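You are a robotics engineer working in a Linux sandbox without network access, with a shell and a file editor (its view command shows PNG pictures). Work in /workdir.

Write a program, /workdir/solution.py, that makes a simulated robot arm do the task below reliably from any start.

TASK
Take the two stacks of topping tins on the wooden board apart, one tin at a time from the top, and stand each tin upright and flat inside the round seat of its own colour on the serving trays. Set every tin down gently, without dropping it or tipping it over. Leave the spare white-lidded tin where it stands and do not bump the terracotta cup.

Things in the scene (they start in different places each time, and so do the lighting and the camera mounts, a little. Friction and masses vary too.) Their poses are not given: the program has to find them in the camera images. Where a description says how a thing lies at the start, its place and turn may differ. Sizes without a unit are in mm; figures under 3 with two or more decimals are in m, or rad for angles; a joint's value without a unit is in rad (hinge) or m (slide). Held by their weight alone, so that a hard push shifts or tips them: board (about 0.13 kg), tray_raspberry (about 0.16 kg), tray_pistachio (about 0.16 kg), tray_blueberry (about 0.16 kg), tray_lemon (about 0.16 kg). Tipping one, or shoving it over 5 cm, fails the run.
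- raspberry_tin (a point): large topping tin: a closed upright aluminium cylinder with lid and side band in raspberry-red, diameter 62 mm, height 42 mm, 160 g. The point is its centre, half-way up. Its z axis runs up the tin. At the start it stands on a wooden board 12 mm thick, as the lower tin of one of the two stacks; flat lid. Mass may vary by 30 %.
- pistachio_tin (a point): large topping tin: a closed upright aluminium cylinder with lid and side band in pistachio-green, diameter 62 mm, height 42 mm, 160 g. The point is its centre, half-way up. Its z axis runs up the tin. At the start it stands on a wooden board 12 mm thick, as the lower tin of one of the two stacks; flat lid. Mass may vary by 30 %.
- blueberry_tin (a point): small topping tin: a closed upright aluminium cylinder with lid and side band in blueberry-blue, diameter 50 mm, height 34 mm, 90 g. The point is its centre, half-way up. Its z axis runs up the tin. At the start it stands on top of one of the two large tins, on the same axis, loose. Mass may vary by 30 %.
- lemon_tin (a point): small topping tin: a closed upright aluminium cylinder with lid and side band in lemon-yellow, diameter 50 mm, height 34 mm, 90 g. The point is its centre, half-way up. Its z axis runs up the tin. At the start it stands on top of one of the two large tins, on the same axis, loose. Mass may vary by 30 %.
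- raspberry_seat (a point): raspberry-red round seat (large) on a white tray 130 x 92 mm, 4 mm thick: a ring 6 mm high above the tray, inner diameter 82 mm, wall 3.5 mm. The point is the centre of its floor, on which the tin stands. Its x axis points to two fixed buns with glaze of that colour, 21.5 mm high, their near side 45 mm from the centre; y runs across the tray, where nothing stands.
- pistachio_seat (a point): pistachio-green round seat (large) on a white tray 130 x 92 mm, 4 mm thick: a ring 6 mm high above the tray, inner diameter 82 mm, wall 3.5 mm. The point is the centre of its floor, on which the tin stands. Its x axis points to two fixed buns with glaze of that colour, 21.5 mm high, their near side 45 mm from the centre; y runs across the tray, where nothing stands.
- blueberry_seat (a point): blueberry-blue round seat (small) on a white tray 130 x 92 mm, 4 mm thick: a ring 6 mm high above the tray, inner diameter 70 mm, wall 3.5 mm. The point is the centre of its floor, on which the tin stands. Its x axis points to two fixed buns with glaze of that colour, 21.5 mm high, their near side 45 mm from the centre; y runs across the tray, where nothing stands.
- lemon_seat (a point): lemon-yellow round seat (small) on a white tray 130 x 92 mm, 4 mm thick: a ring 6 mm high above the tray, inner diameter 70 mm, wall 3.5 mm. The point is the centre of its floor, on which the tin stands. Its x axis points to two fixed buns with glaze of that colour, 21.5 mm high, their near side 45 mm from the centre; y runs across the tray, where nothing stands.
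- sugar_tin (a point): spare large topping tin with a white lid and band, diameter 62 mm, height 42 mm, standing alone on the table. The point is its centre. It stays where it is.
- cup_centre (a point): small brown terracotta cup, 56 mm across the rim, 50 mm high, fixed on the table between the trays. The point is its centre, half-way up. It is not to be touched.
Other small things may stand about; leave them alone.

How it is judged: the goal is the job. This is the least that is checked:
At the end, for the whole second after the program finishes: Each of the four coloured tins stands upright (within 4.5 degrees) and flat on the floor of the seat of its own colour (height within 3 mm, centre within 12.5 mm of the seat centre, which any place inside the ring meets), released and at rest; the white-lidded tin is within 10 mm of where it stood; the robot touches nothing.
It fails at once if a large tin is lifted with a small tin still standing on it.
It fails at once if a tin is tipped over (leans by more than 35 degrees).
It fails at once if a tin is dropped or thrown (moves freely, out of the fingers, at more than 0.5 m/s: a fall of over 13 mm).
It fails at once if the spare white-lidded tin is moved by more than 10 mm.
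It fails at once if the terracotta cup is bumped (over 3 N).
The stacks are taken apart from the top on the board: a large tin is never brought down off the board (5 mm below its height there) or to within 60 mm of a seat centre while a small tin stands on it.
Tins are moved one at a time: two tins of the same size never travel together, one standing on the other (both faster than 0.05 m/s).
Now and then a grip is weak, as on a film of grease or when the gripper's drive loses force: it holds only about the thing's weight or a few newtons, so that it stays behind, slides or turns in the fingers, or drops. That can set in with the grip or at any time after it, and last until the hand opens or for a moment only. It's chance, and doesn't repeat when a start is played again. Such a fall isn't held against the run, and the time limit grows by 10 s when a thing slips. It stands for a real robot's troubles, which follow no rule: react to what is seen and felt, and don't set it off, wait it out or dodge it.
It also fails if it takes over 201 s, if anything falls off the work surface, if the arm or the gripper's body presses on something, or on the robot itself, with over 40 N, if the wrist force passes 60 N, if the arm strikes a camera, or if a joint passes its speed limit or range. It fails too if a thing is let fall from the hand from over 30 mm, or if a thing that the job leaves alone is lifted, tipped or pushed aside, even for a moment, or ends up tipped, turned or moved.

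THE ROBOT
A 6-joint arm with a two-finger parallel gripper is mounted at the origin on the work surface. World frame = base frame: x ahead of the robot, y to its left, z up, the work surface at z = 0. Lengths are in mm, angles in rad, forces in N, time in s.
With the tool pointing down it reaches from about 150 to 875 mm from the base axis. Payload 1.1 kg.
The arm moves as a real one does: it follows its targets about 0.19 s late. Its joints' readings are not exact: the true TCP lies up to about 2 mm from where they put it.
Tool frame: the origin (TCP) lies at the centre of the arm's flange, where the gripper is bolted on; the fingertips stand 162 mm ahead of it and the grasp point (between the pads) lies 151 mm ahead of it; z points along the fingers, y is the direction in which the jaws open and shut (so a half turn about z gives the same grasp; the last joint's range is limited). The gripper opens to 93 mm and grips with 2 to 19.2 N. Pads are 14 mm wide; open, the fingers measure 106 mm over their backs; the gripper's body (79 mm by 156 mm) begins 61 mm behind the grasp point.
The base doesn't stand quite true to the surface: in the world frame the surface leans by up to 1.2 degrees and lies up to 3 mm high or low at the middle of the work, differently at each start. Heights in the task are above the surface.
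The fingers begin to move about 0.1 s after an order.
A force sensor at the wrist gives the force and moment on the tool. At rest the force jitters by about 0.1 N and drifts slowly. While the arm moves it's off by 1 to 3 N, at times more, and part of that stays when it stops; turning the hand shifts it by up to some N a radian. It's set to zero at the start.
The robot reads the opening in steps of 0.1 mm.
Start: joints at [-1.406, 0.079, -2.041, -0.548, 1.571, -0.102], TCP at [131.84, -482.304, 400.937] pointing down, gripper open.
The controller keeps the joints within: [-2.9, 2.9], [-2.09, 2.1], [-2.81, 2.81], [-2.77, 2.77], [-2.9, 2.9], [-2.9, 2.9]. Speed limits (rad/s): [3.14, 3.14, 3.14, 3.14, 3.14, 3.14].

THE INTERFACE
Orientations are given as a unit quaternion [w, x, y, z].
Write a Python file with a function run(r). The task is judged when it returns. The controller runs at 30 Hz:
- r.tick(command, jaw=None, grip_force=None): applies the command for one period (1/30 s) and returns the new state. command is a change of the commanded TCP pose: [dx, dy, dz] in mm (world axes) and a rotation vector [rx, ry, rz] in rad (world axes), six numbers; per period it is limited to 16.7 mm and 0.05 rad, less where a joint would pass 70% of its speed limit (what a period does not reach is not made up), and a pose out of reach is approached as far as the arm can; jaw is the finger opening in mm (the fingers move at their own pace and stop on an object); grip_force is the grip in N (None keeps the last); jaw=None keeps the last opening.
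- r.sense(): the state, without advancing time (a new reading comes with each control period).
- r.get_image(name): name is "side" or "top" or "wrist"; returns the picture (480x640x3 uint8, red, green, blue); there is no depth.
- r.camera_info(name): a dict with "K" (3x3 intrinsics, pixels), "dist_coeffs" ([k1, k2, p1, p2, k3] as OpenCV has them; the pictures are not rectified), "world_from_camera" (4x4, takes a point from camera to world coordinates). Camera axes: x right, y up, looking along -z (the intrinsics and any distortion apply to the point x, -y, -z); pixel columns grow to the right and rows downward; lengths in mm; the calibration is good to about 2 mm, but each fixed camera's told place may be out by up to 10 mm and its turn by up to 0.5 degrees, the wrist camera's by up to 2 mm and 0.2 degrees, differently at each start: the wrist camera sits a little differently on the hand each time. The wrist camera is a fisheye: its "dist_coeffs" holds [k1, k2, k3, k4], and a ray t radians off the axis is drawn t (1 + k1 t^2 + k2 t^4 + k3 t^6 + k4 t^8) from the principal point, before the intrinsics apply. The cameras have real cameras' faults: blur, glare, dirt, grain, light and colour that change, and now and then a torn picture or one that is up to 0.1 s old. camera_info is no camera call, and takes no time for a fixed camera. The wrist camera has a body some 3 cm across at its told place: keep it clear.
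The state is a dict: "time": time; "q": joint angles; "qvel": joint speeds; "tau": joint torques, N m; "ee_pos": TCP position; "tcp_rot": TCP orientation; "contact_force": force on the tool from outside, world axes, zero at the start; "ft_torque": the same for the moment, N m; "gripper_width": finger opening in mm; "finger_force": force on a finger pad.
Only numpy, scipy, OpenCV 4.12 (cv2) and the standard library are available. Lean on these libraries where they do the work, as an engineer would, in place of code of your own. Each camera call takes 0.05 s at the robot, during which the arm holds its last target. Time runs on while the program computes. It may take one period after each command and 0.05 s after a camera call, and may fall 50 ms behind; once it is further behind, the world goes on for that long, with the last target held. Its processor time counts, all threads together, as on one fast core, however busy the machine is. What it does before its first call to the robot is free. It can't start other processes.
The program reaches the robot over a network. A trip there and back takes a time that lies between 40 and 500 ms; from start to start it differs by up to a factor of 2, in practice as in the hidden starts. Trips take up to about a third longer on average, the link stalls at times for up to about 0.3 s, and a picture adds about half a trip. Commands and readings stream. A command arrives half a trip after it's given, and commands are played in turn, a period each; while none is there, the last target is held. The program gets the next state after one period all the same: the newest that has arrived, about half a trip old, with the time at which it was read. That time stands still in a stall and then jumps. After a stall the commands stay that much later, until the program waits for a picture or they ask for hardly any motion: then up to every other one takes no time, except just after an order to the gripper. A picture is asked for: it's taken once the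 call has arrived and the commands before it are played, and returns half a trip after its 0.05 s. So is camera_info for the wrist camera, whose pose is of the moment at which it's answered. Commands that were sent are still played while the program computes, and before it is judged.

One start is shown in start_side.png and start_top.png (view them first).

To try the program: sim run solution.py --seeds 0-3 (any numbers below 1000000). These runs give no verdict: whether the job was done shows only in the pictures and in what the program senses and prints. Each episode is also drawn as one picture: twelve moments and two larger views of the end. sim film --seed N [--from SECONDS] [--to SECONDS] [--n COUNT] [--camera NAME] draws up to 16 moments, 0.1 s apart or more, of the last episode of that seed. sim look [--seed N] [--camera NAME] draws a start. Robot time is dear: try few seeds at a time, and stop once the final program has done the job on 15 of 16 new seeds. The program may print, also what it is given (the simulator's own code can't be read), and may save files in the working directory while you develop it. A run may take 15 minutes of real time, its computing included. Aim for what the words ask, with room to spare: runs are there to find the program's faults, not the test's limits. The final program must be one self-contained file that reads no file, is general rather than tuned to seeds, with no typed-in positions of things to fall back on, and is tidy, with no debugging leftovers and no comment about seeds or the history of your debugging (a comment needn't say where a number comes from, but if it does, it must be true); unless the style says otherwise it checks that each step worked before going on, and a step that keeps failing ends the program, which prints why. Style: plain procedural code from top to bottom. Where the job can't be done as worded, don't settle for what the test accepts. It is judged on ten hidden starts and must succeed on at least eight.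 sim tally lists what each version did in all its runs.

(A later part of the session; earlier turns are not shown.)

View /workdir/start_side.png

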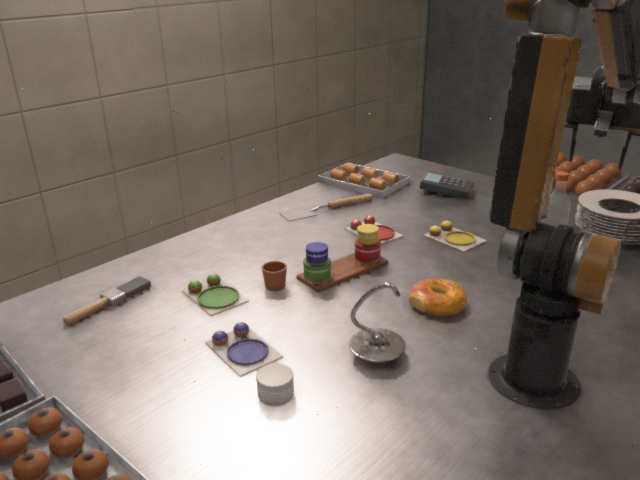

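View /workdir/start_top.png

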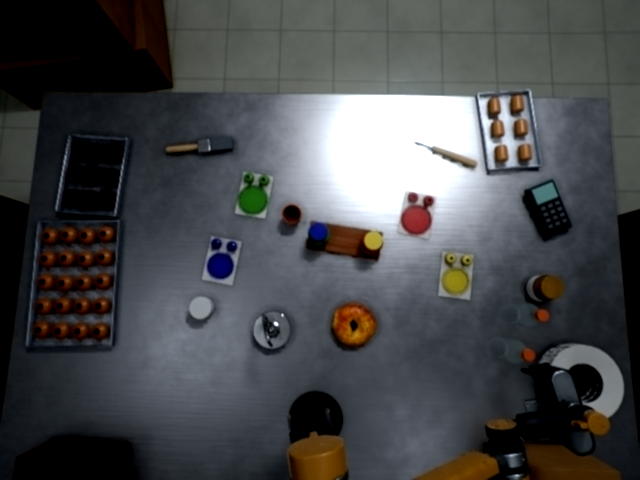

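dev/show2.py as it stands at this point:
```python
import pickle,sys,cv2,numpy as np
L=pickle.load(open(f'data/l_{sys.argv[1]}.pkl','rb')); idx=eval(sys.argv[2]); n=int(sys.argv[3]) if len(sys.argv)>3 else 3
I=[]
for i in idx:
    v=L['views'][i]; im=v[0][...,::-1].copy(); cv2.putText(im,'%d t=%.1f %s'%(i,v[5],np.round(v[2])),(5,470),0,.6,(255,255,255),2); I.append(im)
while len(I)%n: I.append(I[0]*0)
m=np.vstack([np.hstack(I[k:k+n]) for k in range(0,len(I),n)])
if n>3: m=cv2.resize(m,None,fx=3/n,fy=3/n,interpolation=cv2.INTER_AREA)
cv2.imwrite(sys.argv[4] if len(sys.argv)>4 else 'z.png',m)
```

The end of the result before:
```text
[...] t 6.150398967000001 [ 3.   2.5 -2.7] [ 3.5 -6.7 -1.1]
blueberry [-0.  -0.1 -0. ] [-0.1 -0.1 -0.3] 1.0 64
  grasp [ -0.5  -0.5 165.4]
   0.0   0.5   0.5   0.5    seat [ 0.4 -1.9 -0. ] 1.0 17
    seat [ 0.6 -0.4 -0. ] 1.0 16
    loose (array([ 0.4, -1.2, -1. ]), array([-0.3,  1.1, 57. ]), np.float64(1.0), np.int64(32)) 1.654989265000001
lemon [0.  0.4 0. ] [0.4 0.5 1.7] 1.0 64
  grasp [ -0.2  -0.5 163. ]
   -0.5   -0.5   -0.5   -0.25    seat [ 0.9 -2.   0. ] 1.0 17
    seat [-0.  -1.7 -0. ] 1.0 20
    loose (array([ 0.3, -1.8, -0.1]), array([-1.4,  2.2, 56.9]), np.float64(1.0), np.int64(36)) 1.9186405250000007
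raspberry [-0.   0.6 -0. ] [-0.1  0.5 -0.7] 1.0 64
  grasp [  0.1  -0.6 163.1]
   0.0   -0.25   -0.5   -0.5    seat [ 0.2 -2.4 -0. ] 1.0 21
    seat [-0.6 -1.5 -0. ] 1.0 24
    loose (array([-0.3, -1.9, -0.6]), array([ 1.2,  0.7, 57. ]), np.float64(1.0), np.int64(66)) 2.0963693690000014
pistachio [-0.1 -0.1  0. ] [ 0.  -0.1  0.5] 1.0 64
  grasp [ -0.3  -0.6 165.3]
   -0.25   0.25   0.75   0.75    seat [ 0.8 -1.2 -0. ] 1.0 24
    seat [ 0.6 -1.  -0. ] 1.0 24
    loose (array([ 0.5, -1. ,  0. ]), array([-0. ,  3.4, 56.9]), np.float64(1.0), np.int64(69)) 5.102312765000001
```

```bash
cd /workdir; cat >> dev/log.py <<'E'
_lr=lower_and_release
def lower_and_release(arm,scene,name,gap):
    n=len(_LOG['states']); z=arm['state']['ee_pos'][2]; _lr(arm,scene,name,gap); S=np.array(_LOG['states'][n:]); f=S[:,9]-S[:3,9].mean()
    k=np.argmax(f>1.2); print('   lower gap %.1f touch-err %.1f peak %.1f dur %.1f'%(gap,S[k,6]-(z-gap),f.max(),S[-1,0]-S[0,0]))
_ld=lid_depth
def lid_depth(a,n,g):
    d=_ld(a,n,g); print('   lid',d,end=''); return d
_is=is_seated
def is_seated(sc,n,t):
    print('   seated?',t['centre']-seated(sc,n)['centre'],t['axis'],round(t['match'],2),t['support']); return _is(sc,n,t)
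_sv=survey
def survey(arm):
    sc=_sv(arm); print('survey',round(arm['state']['time'],1),sc['plane']*[573,573,1],[round(float(b['match']),2) for b in [*sc['seats'].values(),*sc['tins'].values()]],[b['centre'][:2] for b in sc['bystanders']]); return sc
_cr=carry_route
def carry_route(sc,n,s,e):
    o=_cr(sc,n,s,e); print('   route',s[:2],o[0][25],e[:2],'foot %.0f'%o[1],end=''); return o
_cp=clearest_pose
def clearest_pose(*a):
    o=_cp(*a); x=o[1].apply([1,0,0]); y=np.degrees(np.arctan2(x[1],x[0]))
    if abs(y)>3: print('   yaw %.0f'%y,end='')
    return o
E
cat solution.py dev/log.py > dev/x.py; time sim run dev/x.py --seeds 100-103
```

```text
seed 100: ran (103.63 s, 1.64 s of it while the program computed)
  peaks (forces smoothed over 0.04 s; joint_speed as a share of its limit): {'wrist_N': 7.63, 'joint_speed': 0.27}
  printed:
    tag 34549
    survey 18.4 [-6.35 -0.97  3.32] [1.0, 0.99, 0.96, 0.85, 1.0, 0.93, 0.0, 0.0] [array([696.,  -8.]), array([321., 334.])]
       lid 0.25   lid 0.25   route [ 501.58 -153.99] [508.56  76.21] [625.56 264.54] foot 84   lid 0.5   lower gap 18.1 touch-err 0.2 peak 7.3 dur 4.3
       seated? [ 1.76 -0.79  0.  ] [0.01 0.   1.  ] 1.0 17
    lemon: seen standing in its seat at 40 s
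       lid 0.25   lid 0.25   route [578.14 -25.13] [ 601.18 -138.58] [ 623.31 -247.48] foot 84   lid 0.25   lower gap 18.1 touch-err -0.7 peak 8.5 dur 4.8
       seated? [1.32 0.16 0.  ] [0.01 0.   1.  ] 1.0 18
    blueberry: seen standing in its seat at 60 s
       lid 0.0   lid 0.0   route [ 501.22 -154.  ] [477.01  83.51] [451.27 311.25] foot 68   lid 0.0   lower gap 22.1 touch-err 0.2 peak 8.5 dur 4.7
       seated? [ 1.49 -0.4  -0.  ] [0.01 0.   1.  ] 1.0 24
    raspberry: seen standing in its seat at 81 s
       lid 0.5   lid 0.5   route [577.64 -24.86] [ 517.07 -209.14] [ 536.82 -394.65] foot 68   lid 0.75   lower gap 22.2 touch-err -0.4 peak 8.3 dur 4.9
       seated? [ 0.51  0.55 -0.  ] [0.01 0.   1.  ] 1.0 24
    pistachio: seen standing in its seat at 102 s
seed 101: ran (161.82 s, 4.08 s of it while the program computed)
  peaks (forces smoothed over 0.04 s; joint_speed as a share of its limit): {'wrist_N': 9.79, 'joint_speed': 0.26}
  printed:
    tag 31093
    survey 29.2 [ 11.86  -5.3  -14.17] [1.0, 0.97, 1.0, 0.99, 0.73, 0.87, 0.0, 0.0] [array([618.,  55.]), array([339., 262.])]
       lid 0.25   lid 0.25   route [ 496.36 -197.46] [445.58 124.7 ] [394.35 433.58] foot 84   lid 0.25   lower gap 18.1 touch-err 1.5 peak 9.8 dur 4.3
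       seated? [ 1.7   0.04 -0.  ] [-0.02  0.01  1.  ] 1.0 17
    blueberry: seen standing in its seat at 53 s
       lid -0.25   lid 3.25lemon: the grip is weak, the tin slid by 4 mm
       lower gap 8.5 touch-err -0.0 peak 10.4 dur 3.8
       seated? [-34.92 225.28  47.52] [-0.05  0.01  1.  ] 0.93 166
       lid -0.25   lid 11.5lemon: the grip is weak, the tin slid by 12 mm
       lower gap 0.2 touch-err -3.7 peak 1.4 dur 3.6
       seated? [-34.98 225.35  47.47] [-0.04  0.    1.  ] 0.93 166
       lid -0.25   lid -0.25   route [571.09 -67.23] [ 589.14 -182.23] [ 606.46 -292.63] foot 84   lid 0.25   lower gap 18.5 touch-err -0.1 peak 8.3 dur 4.6
       seated? [ 0.9  -0.65  0.  ] [-0.02  0.01  1.  ] 1.0 20
    lemon: seen standing in its seat at 115 s
       lid 0.0   lid 0.0   route [ 497.02 -197.64] [442.78  54.91] [673.48 156.43] foot 68   lid 0.0   lower gap 22.4 touch-err 0.1 peak 8.5 dur 5.1
       seated? [ 1.95 -0.63 -0.  ] [-0.02  0.01  1.  ] 1.0 24
    raspberry: seen standing in its seat at 139 s
       lid 0.5   lid 0.5   route [571.6  -68.35] [ 633.4  -111.94] [ 692.72 -153.77] foot 68   lid 0.25   lower gap 22.5 touch-err -0.0 peak 8.6 dur 5.1
       seated? [ 1.61  0.58 -0.  ] [-0.02  0.01  1.  ] 1.0 22
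    pistachio: seen standing in its seat at 160 s
seed 102: ran (124.88 s, 3.9 s of it while the program computed)
  peaks (forces smoothed over 0.04 s; joint_speed as a share of its limit): {'wrist_N': 9.28, 'joint_speed': 0.3}
  printed:
    tag 34726
    survey 36.4 [ 4.42  4.79 -9.49] [0.97, 0.99, 0.77, 0.65, 0.87, 0.86, 0.0, 0.0] [array([684.,  76.]), array([330., 277.])]
       lid 0.75   lid 0.75   route [494.37 113.21] [552.22 158.96] [607.75 202.89] foot 84   lid 0.25   lower gap 18.3 touch-err -0.2 peak 7.3 dur 4.6
       seated? [ 1.41 -0.92 -0.  ] [-0.01 -0.01  1.  ] 1.0 15
    blueberry: seen standing in its seat at 58 s
       lid 1.0   lid 1.0   route [536.01 -30.55] [537.07 170.94] [430.08 332.89] foot 84   lid 0.25   lower gap 18.4 touch-err 2.1 peak 9.6 dur 3.8
       seated? [0.7  0.96 0.  ] [-0.01 -0.01  1.  ] 1.0 21
    lemon: seen standing in its seat at 78 s
       lid 1.0   lid 1.0   route [536.25 -29.75] [ 535.59 -137.58] [ 573.51 -234.08] foot 68   lid 1.0   lower gap 22.5 touch-err -1.3 peak 9.0 dur 5.3
       seated? [ 0.83  0.99 -0.  ] [-0.01 -0.01  1.  ] 1.0 22
    raspberry: seen standing in its seat at 100 s
       lid 1.0   lid 1.25   route [494.34 113.52] [ 467.65 -192.86] [ 483.7  -487.73] foot 68   lid 1.0   lower gap 22.4 touch-err -1.4 peak 9.4 dur 5.5
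       seated? [ 1.01  0.37 -0.  ] [-0.01 -0.01  1.  ] 1.0 22
    pistachio: seen standing in its seat at 123 s
seed 103: ran (136.94 s, 2.47 s of it while the program computed)
  peaks (forces smoothed over 0.04 s; joint_speed as a share of its limit): {'wrist_N': 15.3, 'joint_speed': 0.29}
  printed:
    tag 31209
    survey 21.1 [ 3.31  1.09 -6.89] [1.0, 0.9, 0.93, 0.97, 0.96, 0.88, 0.0, 0.0] [array([672., -20.]), array([333., 295.])]
       lid 0.5   lid 0.75   route [563.8   44.45] [467.11 145.93] [444.08 278.99] foot 84   lid 0.5   lower gap 18.4 touch-err -0.2 peak 14.3 dur 4.6
       seated? [ 1.16 -1.5   0.  ] [-0.01 -0.    1.  ] 1.0 16
    lemon: seen standing in its seat at 45 s
       lid 0.5   lid 3.25blueberry: the grip is weak, the tin slid by 3 mm
       lower gap 9.2 touch-err 0.1 peak 10.6 dur 3.9
       seated? [-51.99 154.66  47.64] [-0.  0.  1.] 0.89 148
       lid -0.25   lid -0.25   route [ 576.77 -105.27] [ 603.47 -184.09] [ 629.1  -259.75] foot 83   lid -0.5   lower gap 18.4 touch-err -2.2 peak 9.9 dur 5.6
       seated? [ 2.4  -0.64 -0.  ] [-0.01 -0.    1.  ] 1.0 19
    blueberry: seen standing in its seat at 88 s
       lid 0.25   lid 0.25   route [564.47  44.58] [ 467.39 -161.53] [ 487.38 -379.95] foot 68   lid 0.0   lower gap 22.5 touch-err 0.1 peak 10.4 dur 5.1
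       seated? [ 0.44 -1.4  -0.  ] [-0.01 -0.    1.  ] 1.0 24
    raspberry: seen standing in its seat at 112 s
       lid 1.0   lid 0.75   route [ 576.64 -104.62] [560.43  70.79] [622.49 228.49] foot 68   lid 0.5   lower gap 22.4 touch-err -0.5 peak 9.6 dur 5.3
       seated? [ 1.96 -1.42 -0.  ] [-0.01 -0.    1.  ] 1.0 23
    pistachio: seen standing in its seat at 135 s
seed 100 drawn, picture: /workdir/pics/film_10_100.png
seed 101 drawn, picture: /workdir/pics/film_10_101.png
seed 102 drawn, picture: /workdir/pics/film_10_102.png
seed 103 drawn, picture: /workdir/pics/film_10_103.png
4 run

real	8m7.367s
user	0m0.064s
sys	0m0.030s
```

View /workdir/pics/film_10_101.png

```bash
cd /workdir; python3 dev/show2.py 34726 "range(12)" 4; python3 dev/show2.py 31093 "range(12)" 4 z2.png
```

View /workdir/z.png

View /workdir/z2.png

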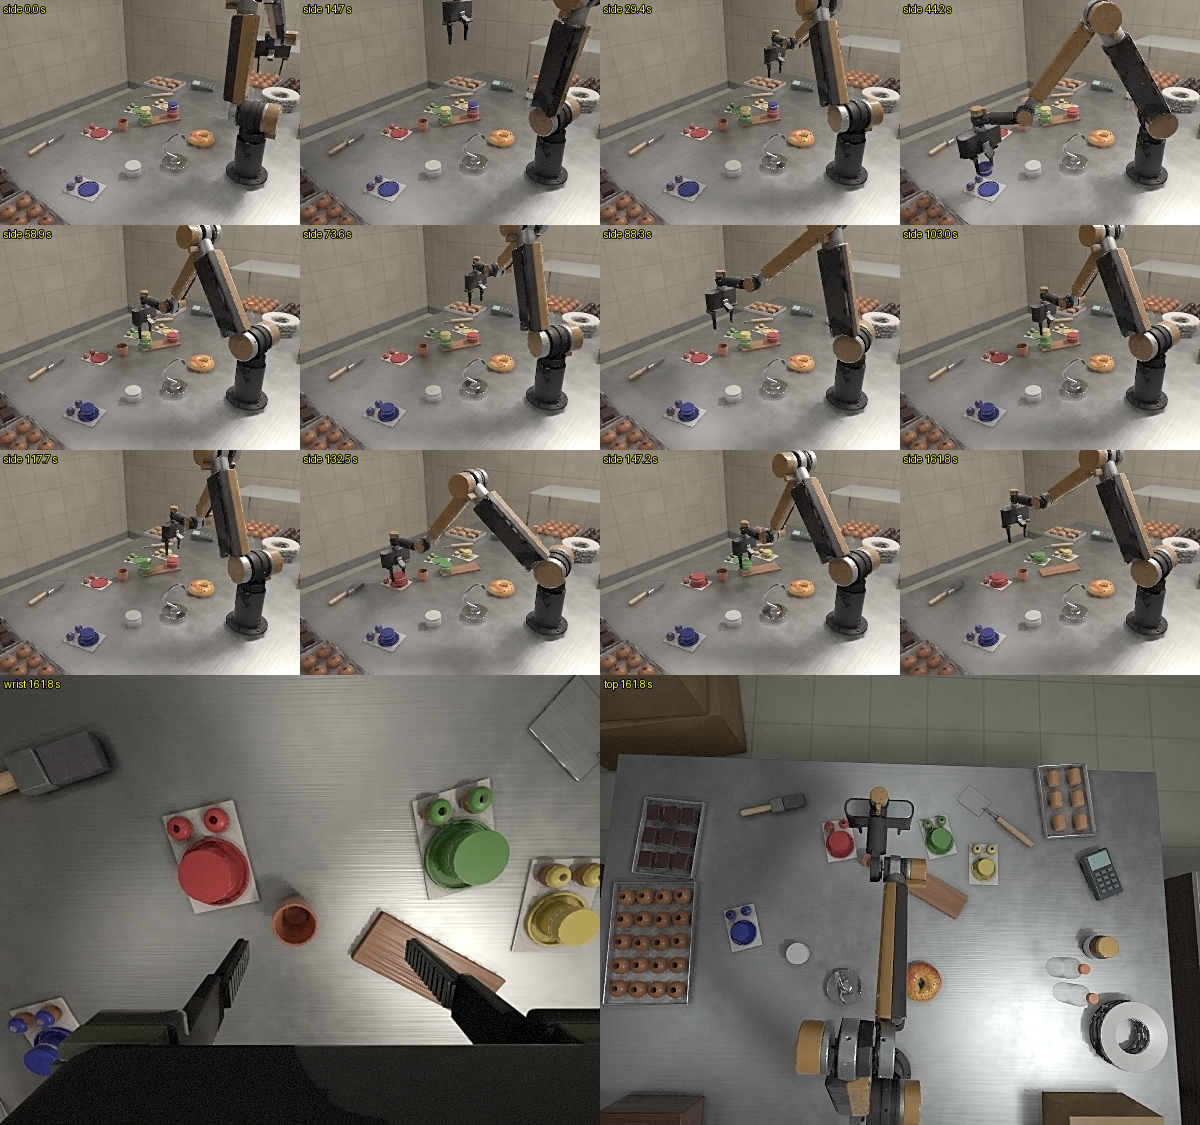

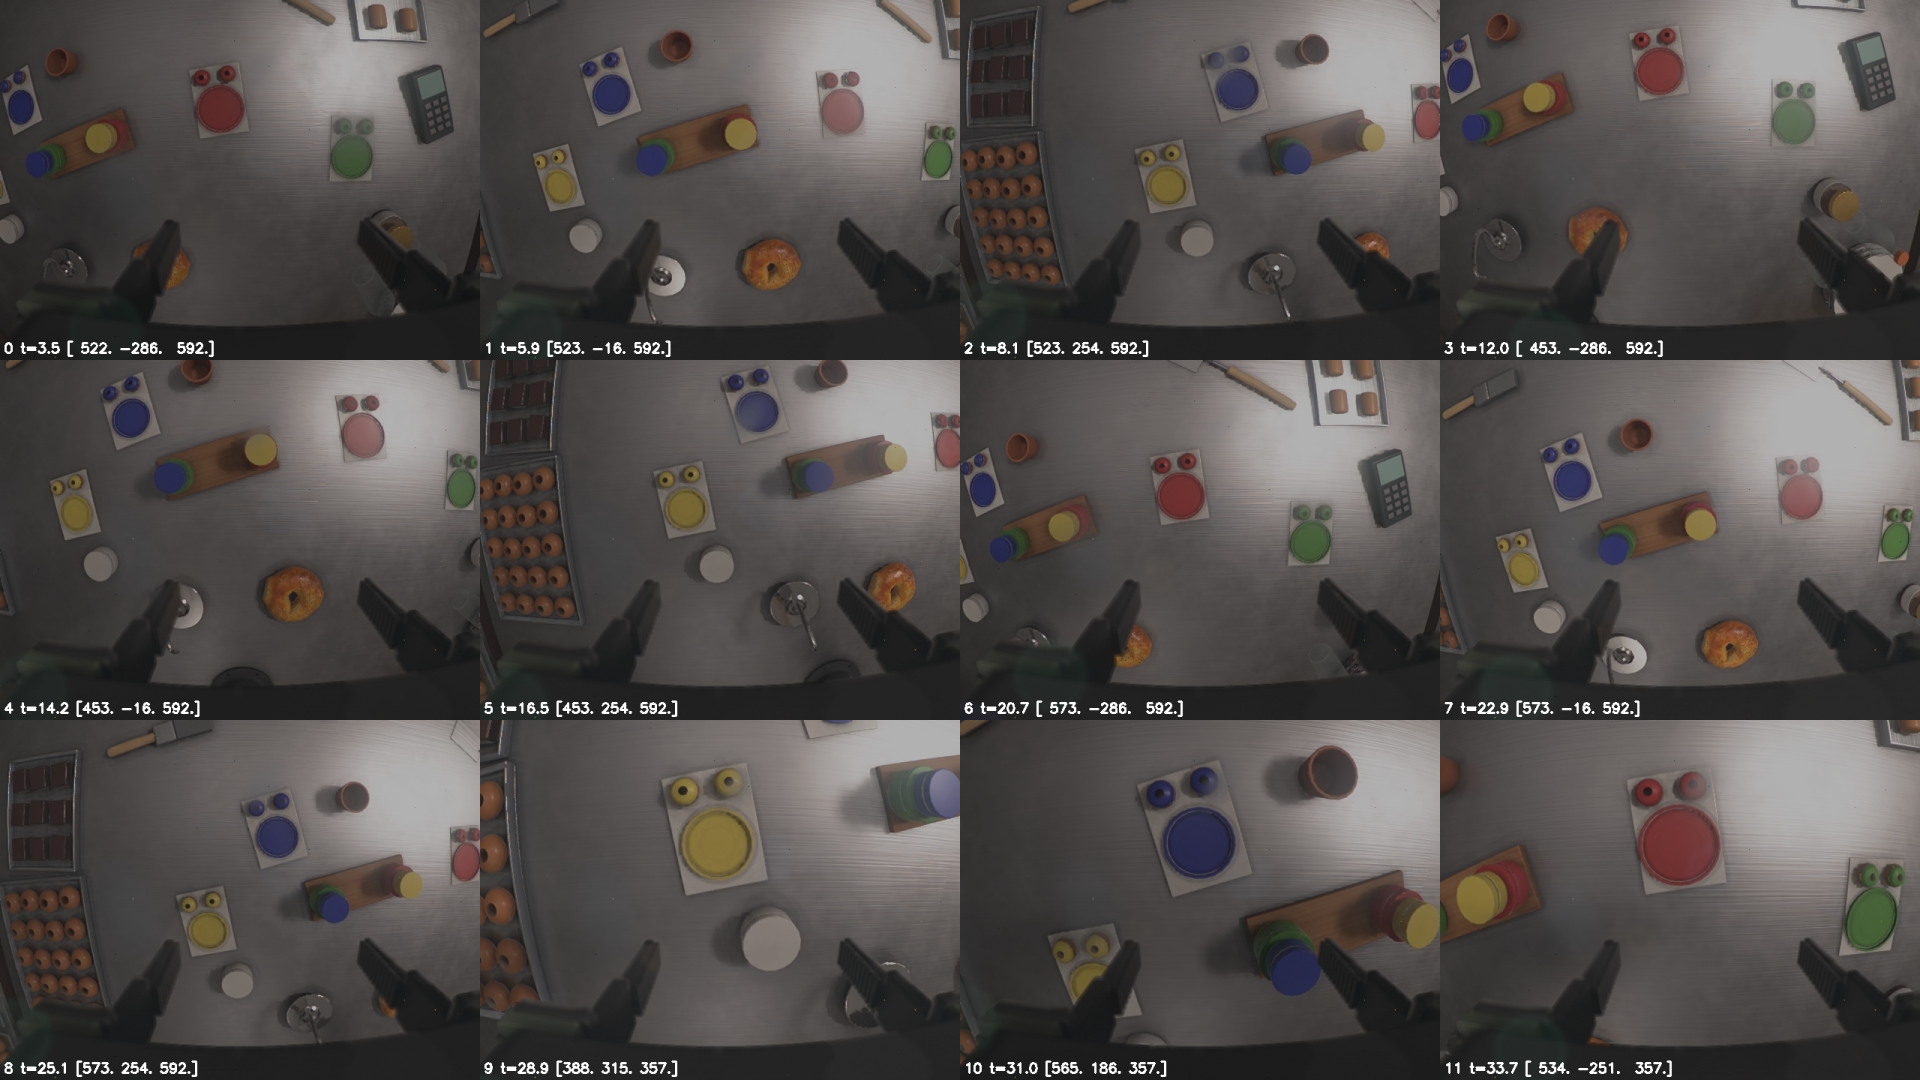

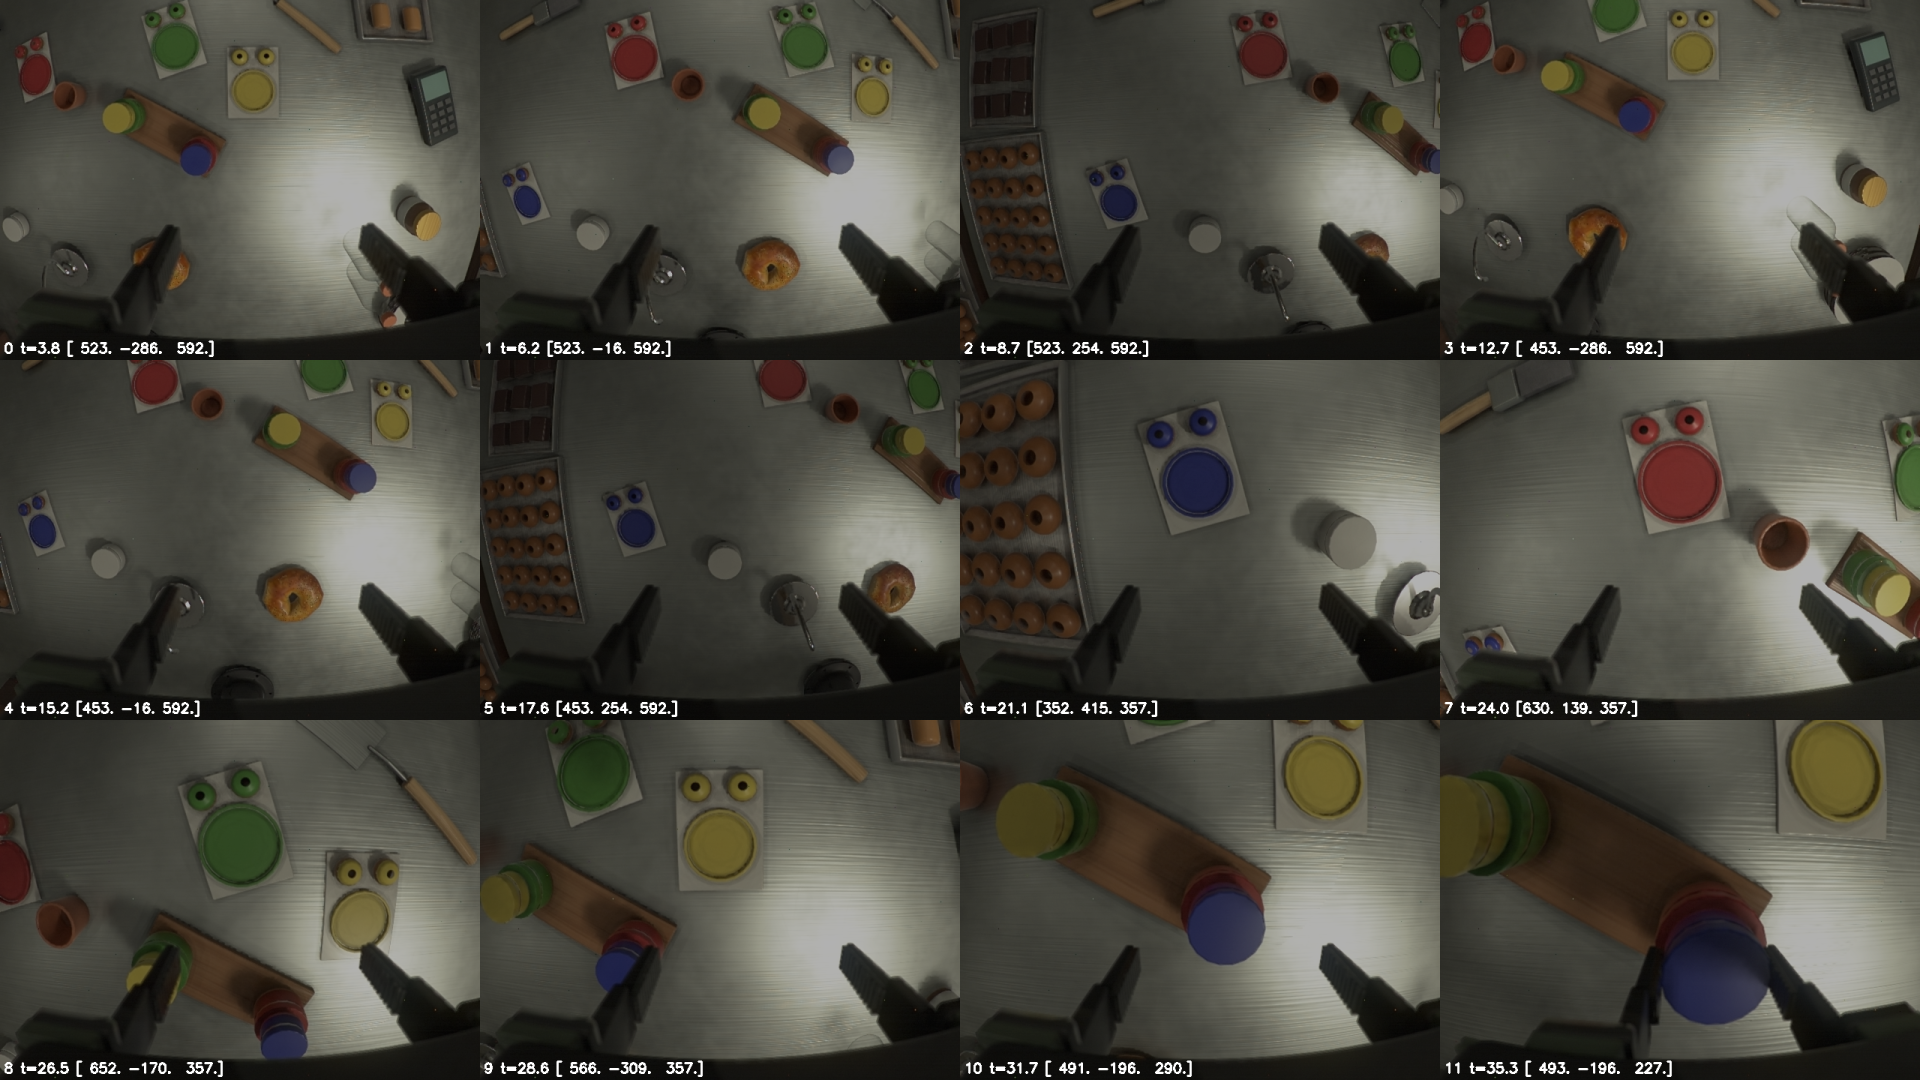

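```bash
cd /workdir; cat > dev/t7.py <<'E'
exec(open('solution.py').read())
import pickle,glob,time,sys
np.set_printoptions(precision=0,suppress=True,linewidth=170)
M=[]
for f in sorted(glob.glob('data/l_*')):
    L=pickle.load(open(f,'rb'))['views']; cam=L[0][1]
    cam=dict(cam,axes=Rotation.from_rotvec(np.radians([119.21,119.26,15.81])).as_matrix())
    V=[make_view(L[i][0],cam,L[i][2],Rotation.from_quat(L[i][3]),L[i][4]) for i in range(3)]
    out=[]
    for n,sh,lv in [(n,RING[n],7) for n in SMALL+LARGE]+[(n,TIN[n],71) for n in SMALL]:
        F=[fit_cylinder(V,n,cylinder(sh,p)) for p in find_discs(V,n,sh['size'][0],lv,3)]
        out.append(n[:3]+' '+' '.join('%.2f/%d'%(b['match'],b['centre'][2]-lv) for b in F))
    print(f[7:12],' | '.join(out))
    if f[7:12] in sys.argv:
        for v in V:
            m=sum(colour_mask(v,c)[...,None]*np.array(k) for c,k in zip(SMALL+LARGE,[(255,0,0),(0,255,255),(0,0,255),(0,255,0)])); M.append(m.clip(0,255).astype(np.uint8))
if M: cv2.imwrite('z.png',np.vstack([np.hstack(M[k:k+3]) for k in range(0,len(M),3)]))
E
OMP_NUM_THREADS=1 python3 dev/t7.py 34726 31093
```

View /workdir/z.png

```text
31093 blu 0.99/-11 0.10/13 | lem 0.97/1 0.29/24 0.26/12 | ras 0.84/-1 0.21/7 | pis 0.86/0 | blu 0.54/0 0.44/-46 | lem 0.68/0 0.30/-29 0.16/6
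31209 blu 0.97/0 0.18/-7 0.16/26 | lem 0.98/-3 0.16/-85 0.19/-76 | ras 0.91/0 0.19/8 | pis 0.93/-3 | blu 0.93/-3 0.25/-34 0.13/0 | lem 0.88/-1 0.37/-39
31425 blu 0.98/0 0.16/-2 | lem 0.95/6 0.29/-36 0.21/3 | ras 0.91/9 0.19/17 0.22/21 | pis 0.99/-3 0.18/12 0.23/9 | blu 0.98/4 0.26/-33 | lem 0.91/3 0.26/-27 0.12/-58
31599 blu 0.99/0 0.19/34 | lem 0.99/-2 0.17/-11 0.11/-1 | ras 0.92/-8 0.25/6 | pis 0.97/-7 | blu 0.91/-5 0.32/-31 | lem 0.92/-1 0.23/-33 0.19/11
34549 blu 0.98/0 0.11/19 | lem 1.00/-5 0.20/1 0.26/5 | ras 0.94/-1 0.22/-3 0.20/6 | pis 0.98/0 | blu 0.98/-3 0.26/-32 | lem 0.91/0 0.26/-35
34726 blu 0.87/-3 0.19/0 0.15/28 | lem 0.92/-1 0.16/0 | ras 0.54/-3 | pis 0.69/-11 | blu 0.87/-3 0.27/77 0.24/-60 | lem 0.80/-3 0.37/-32
```

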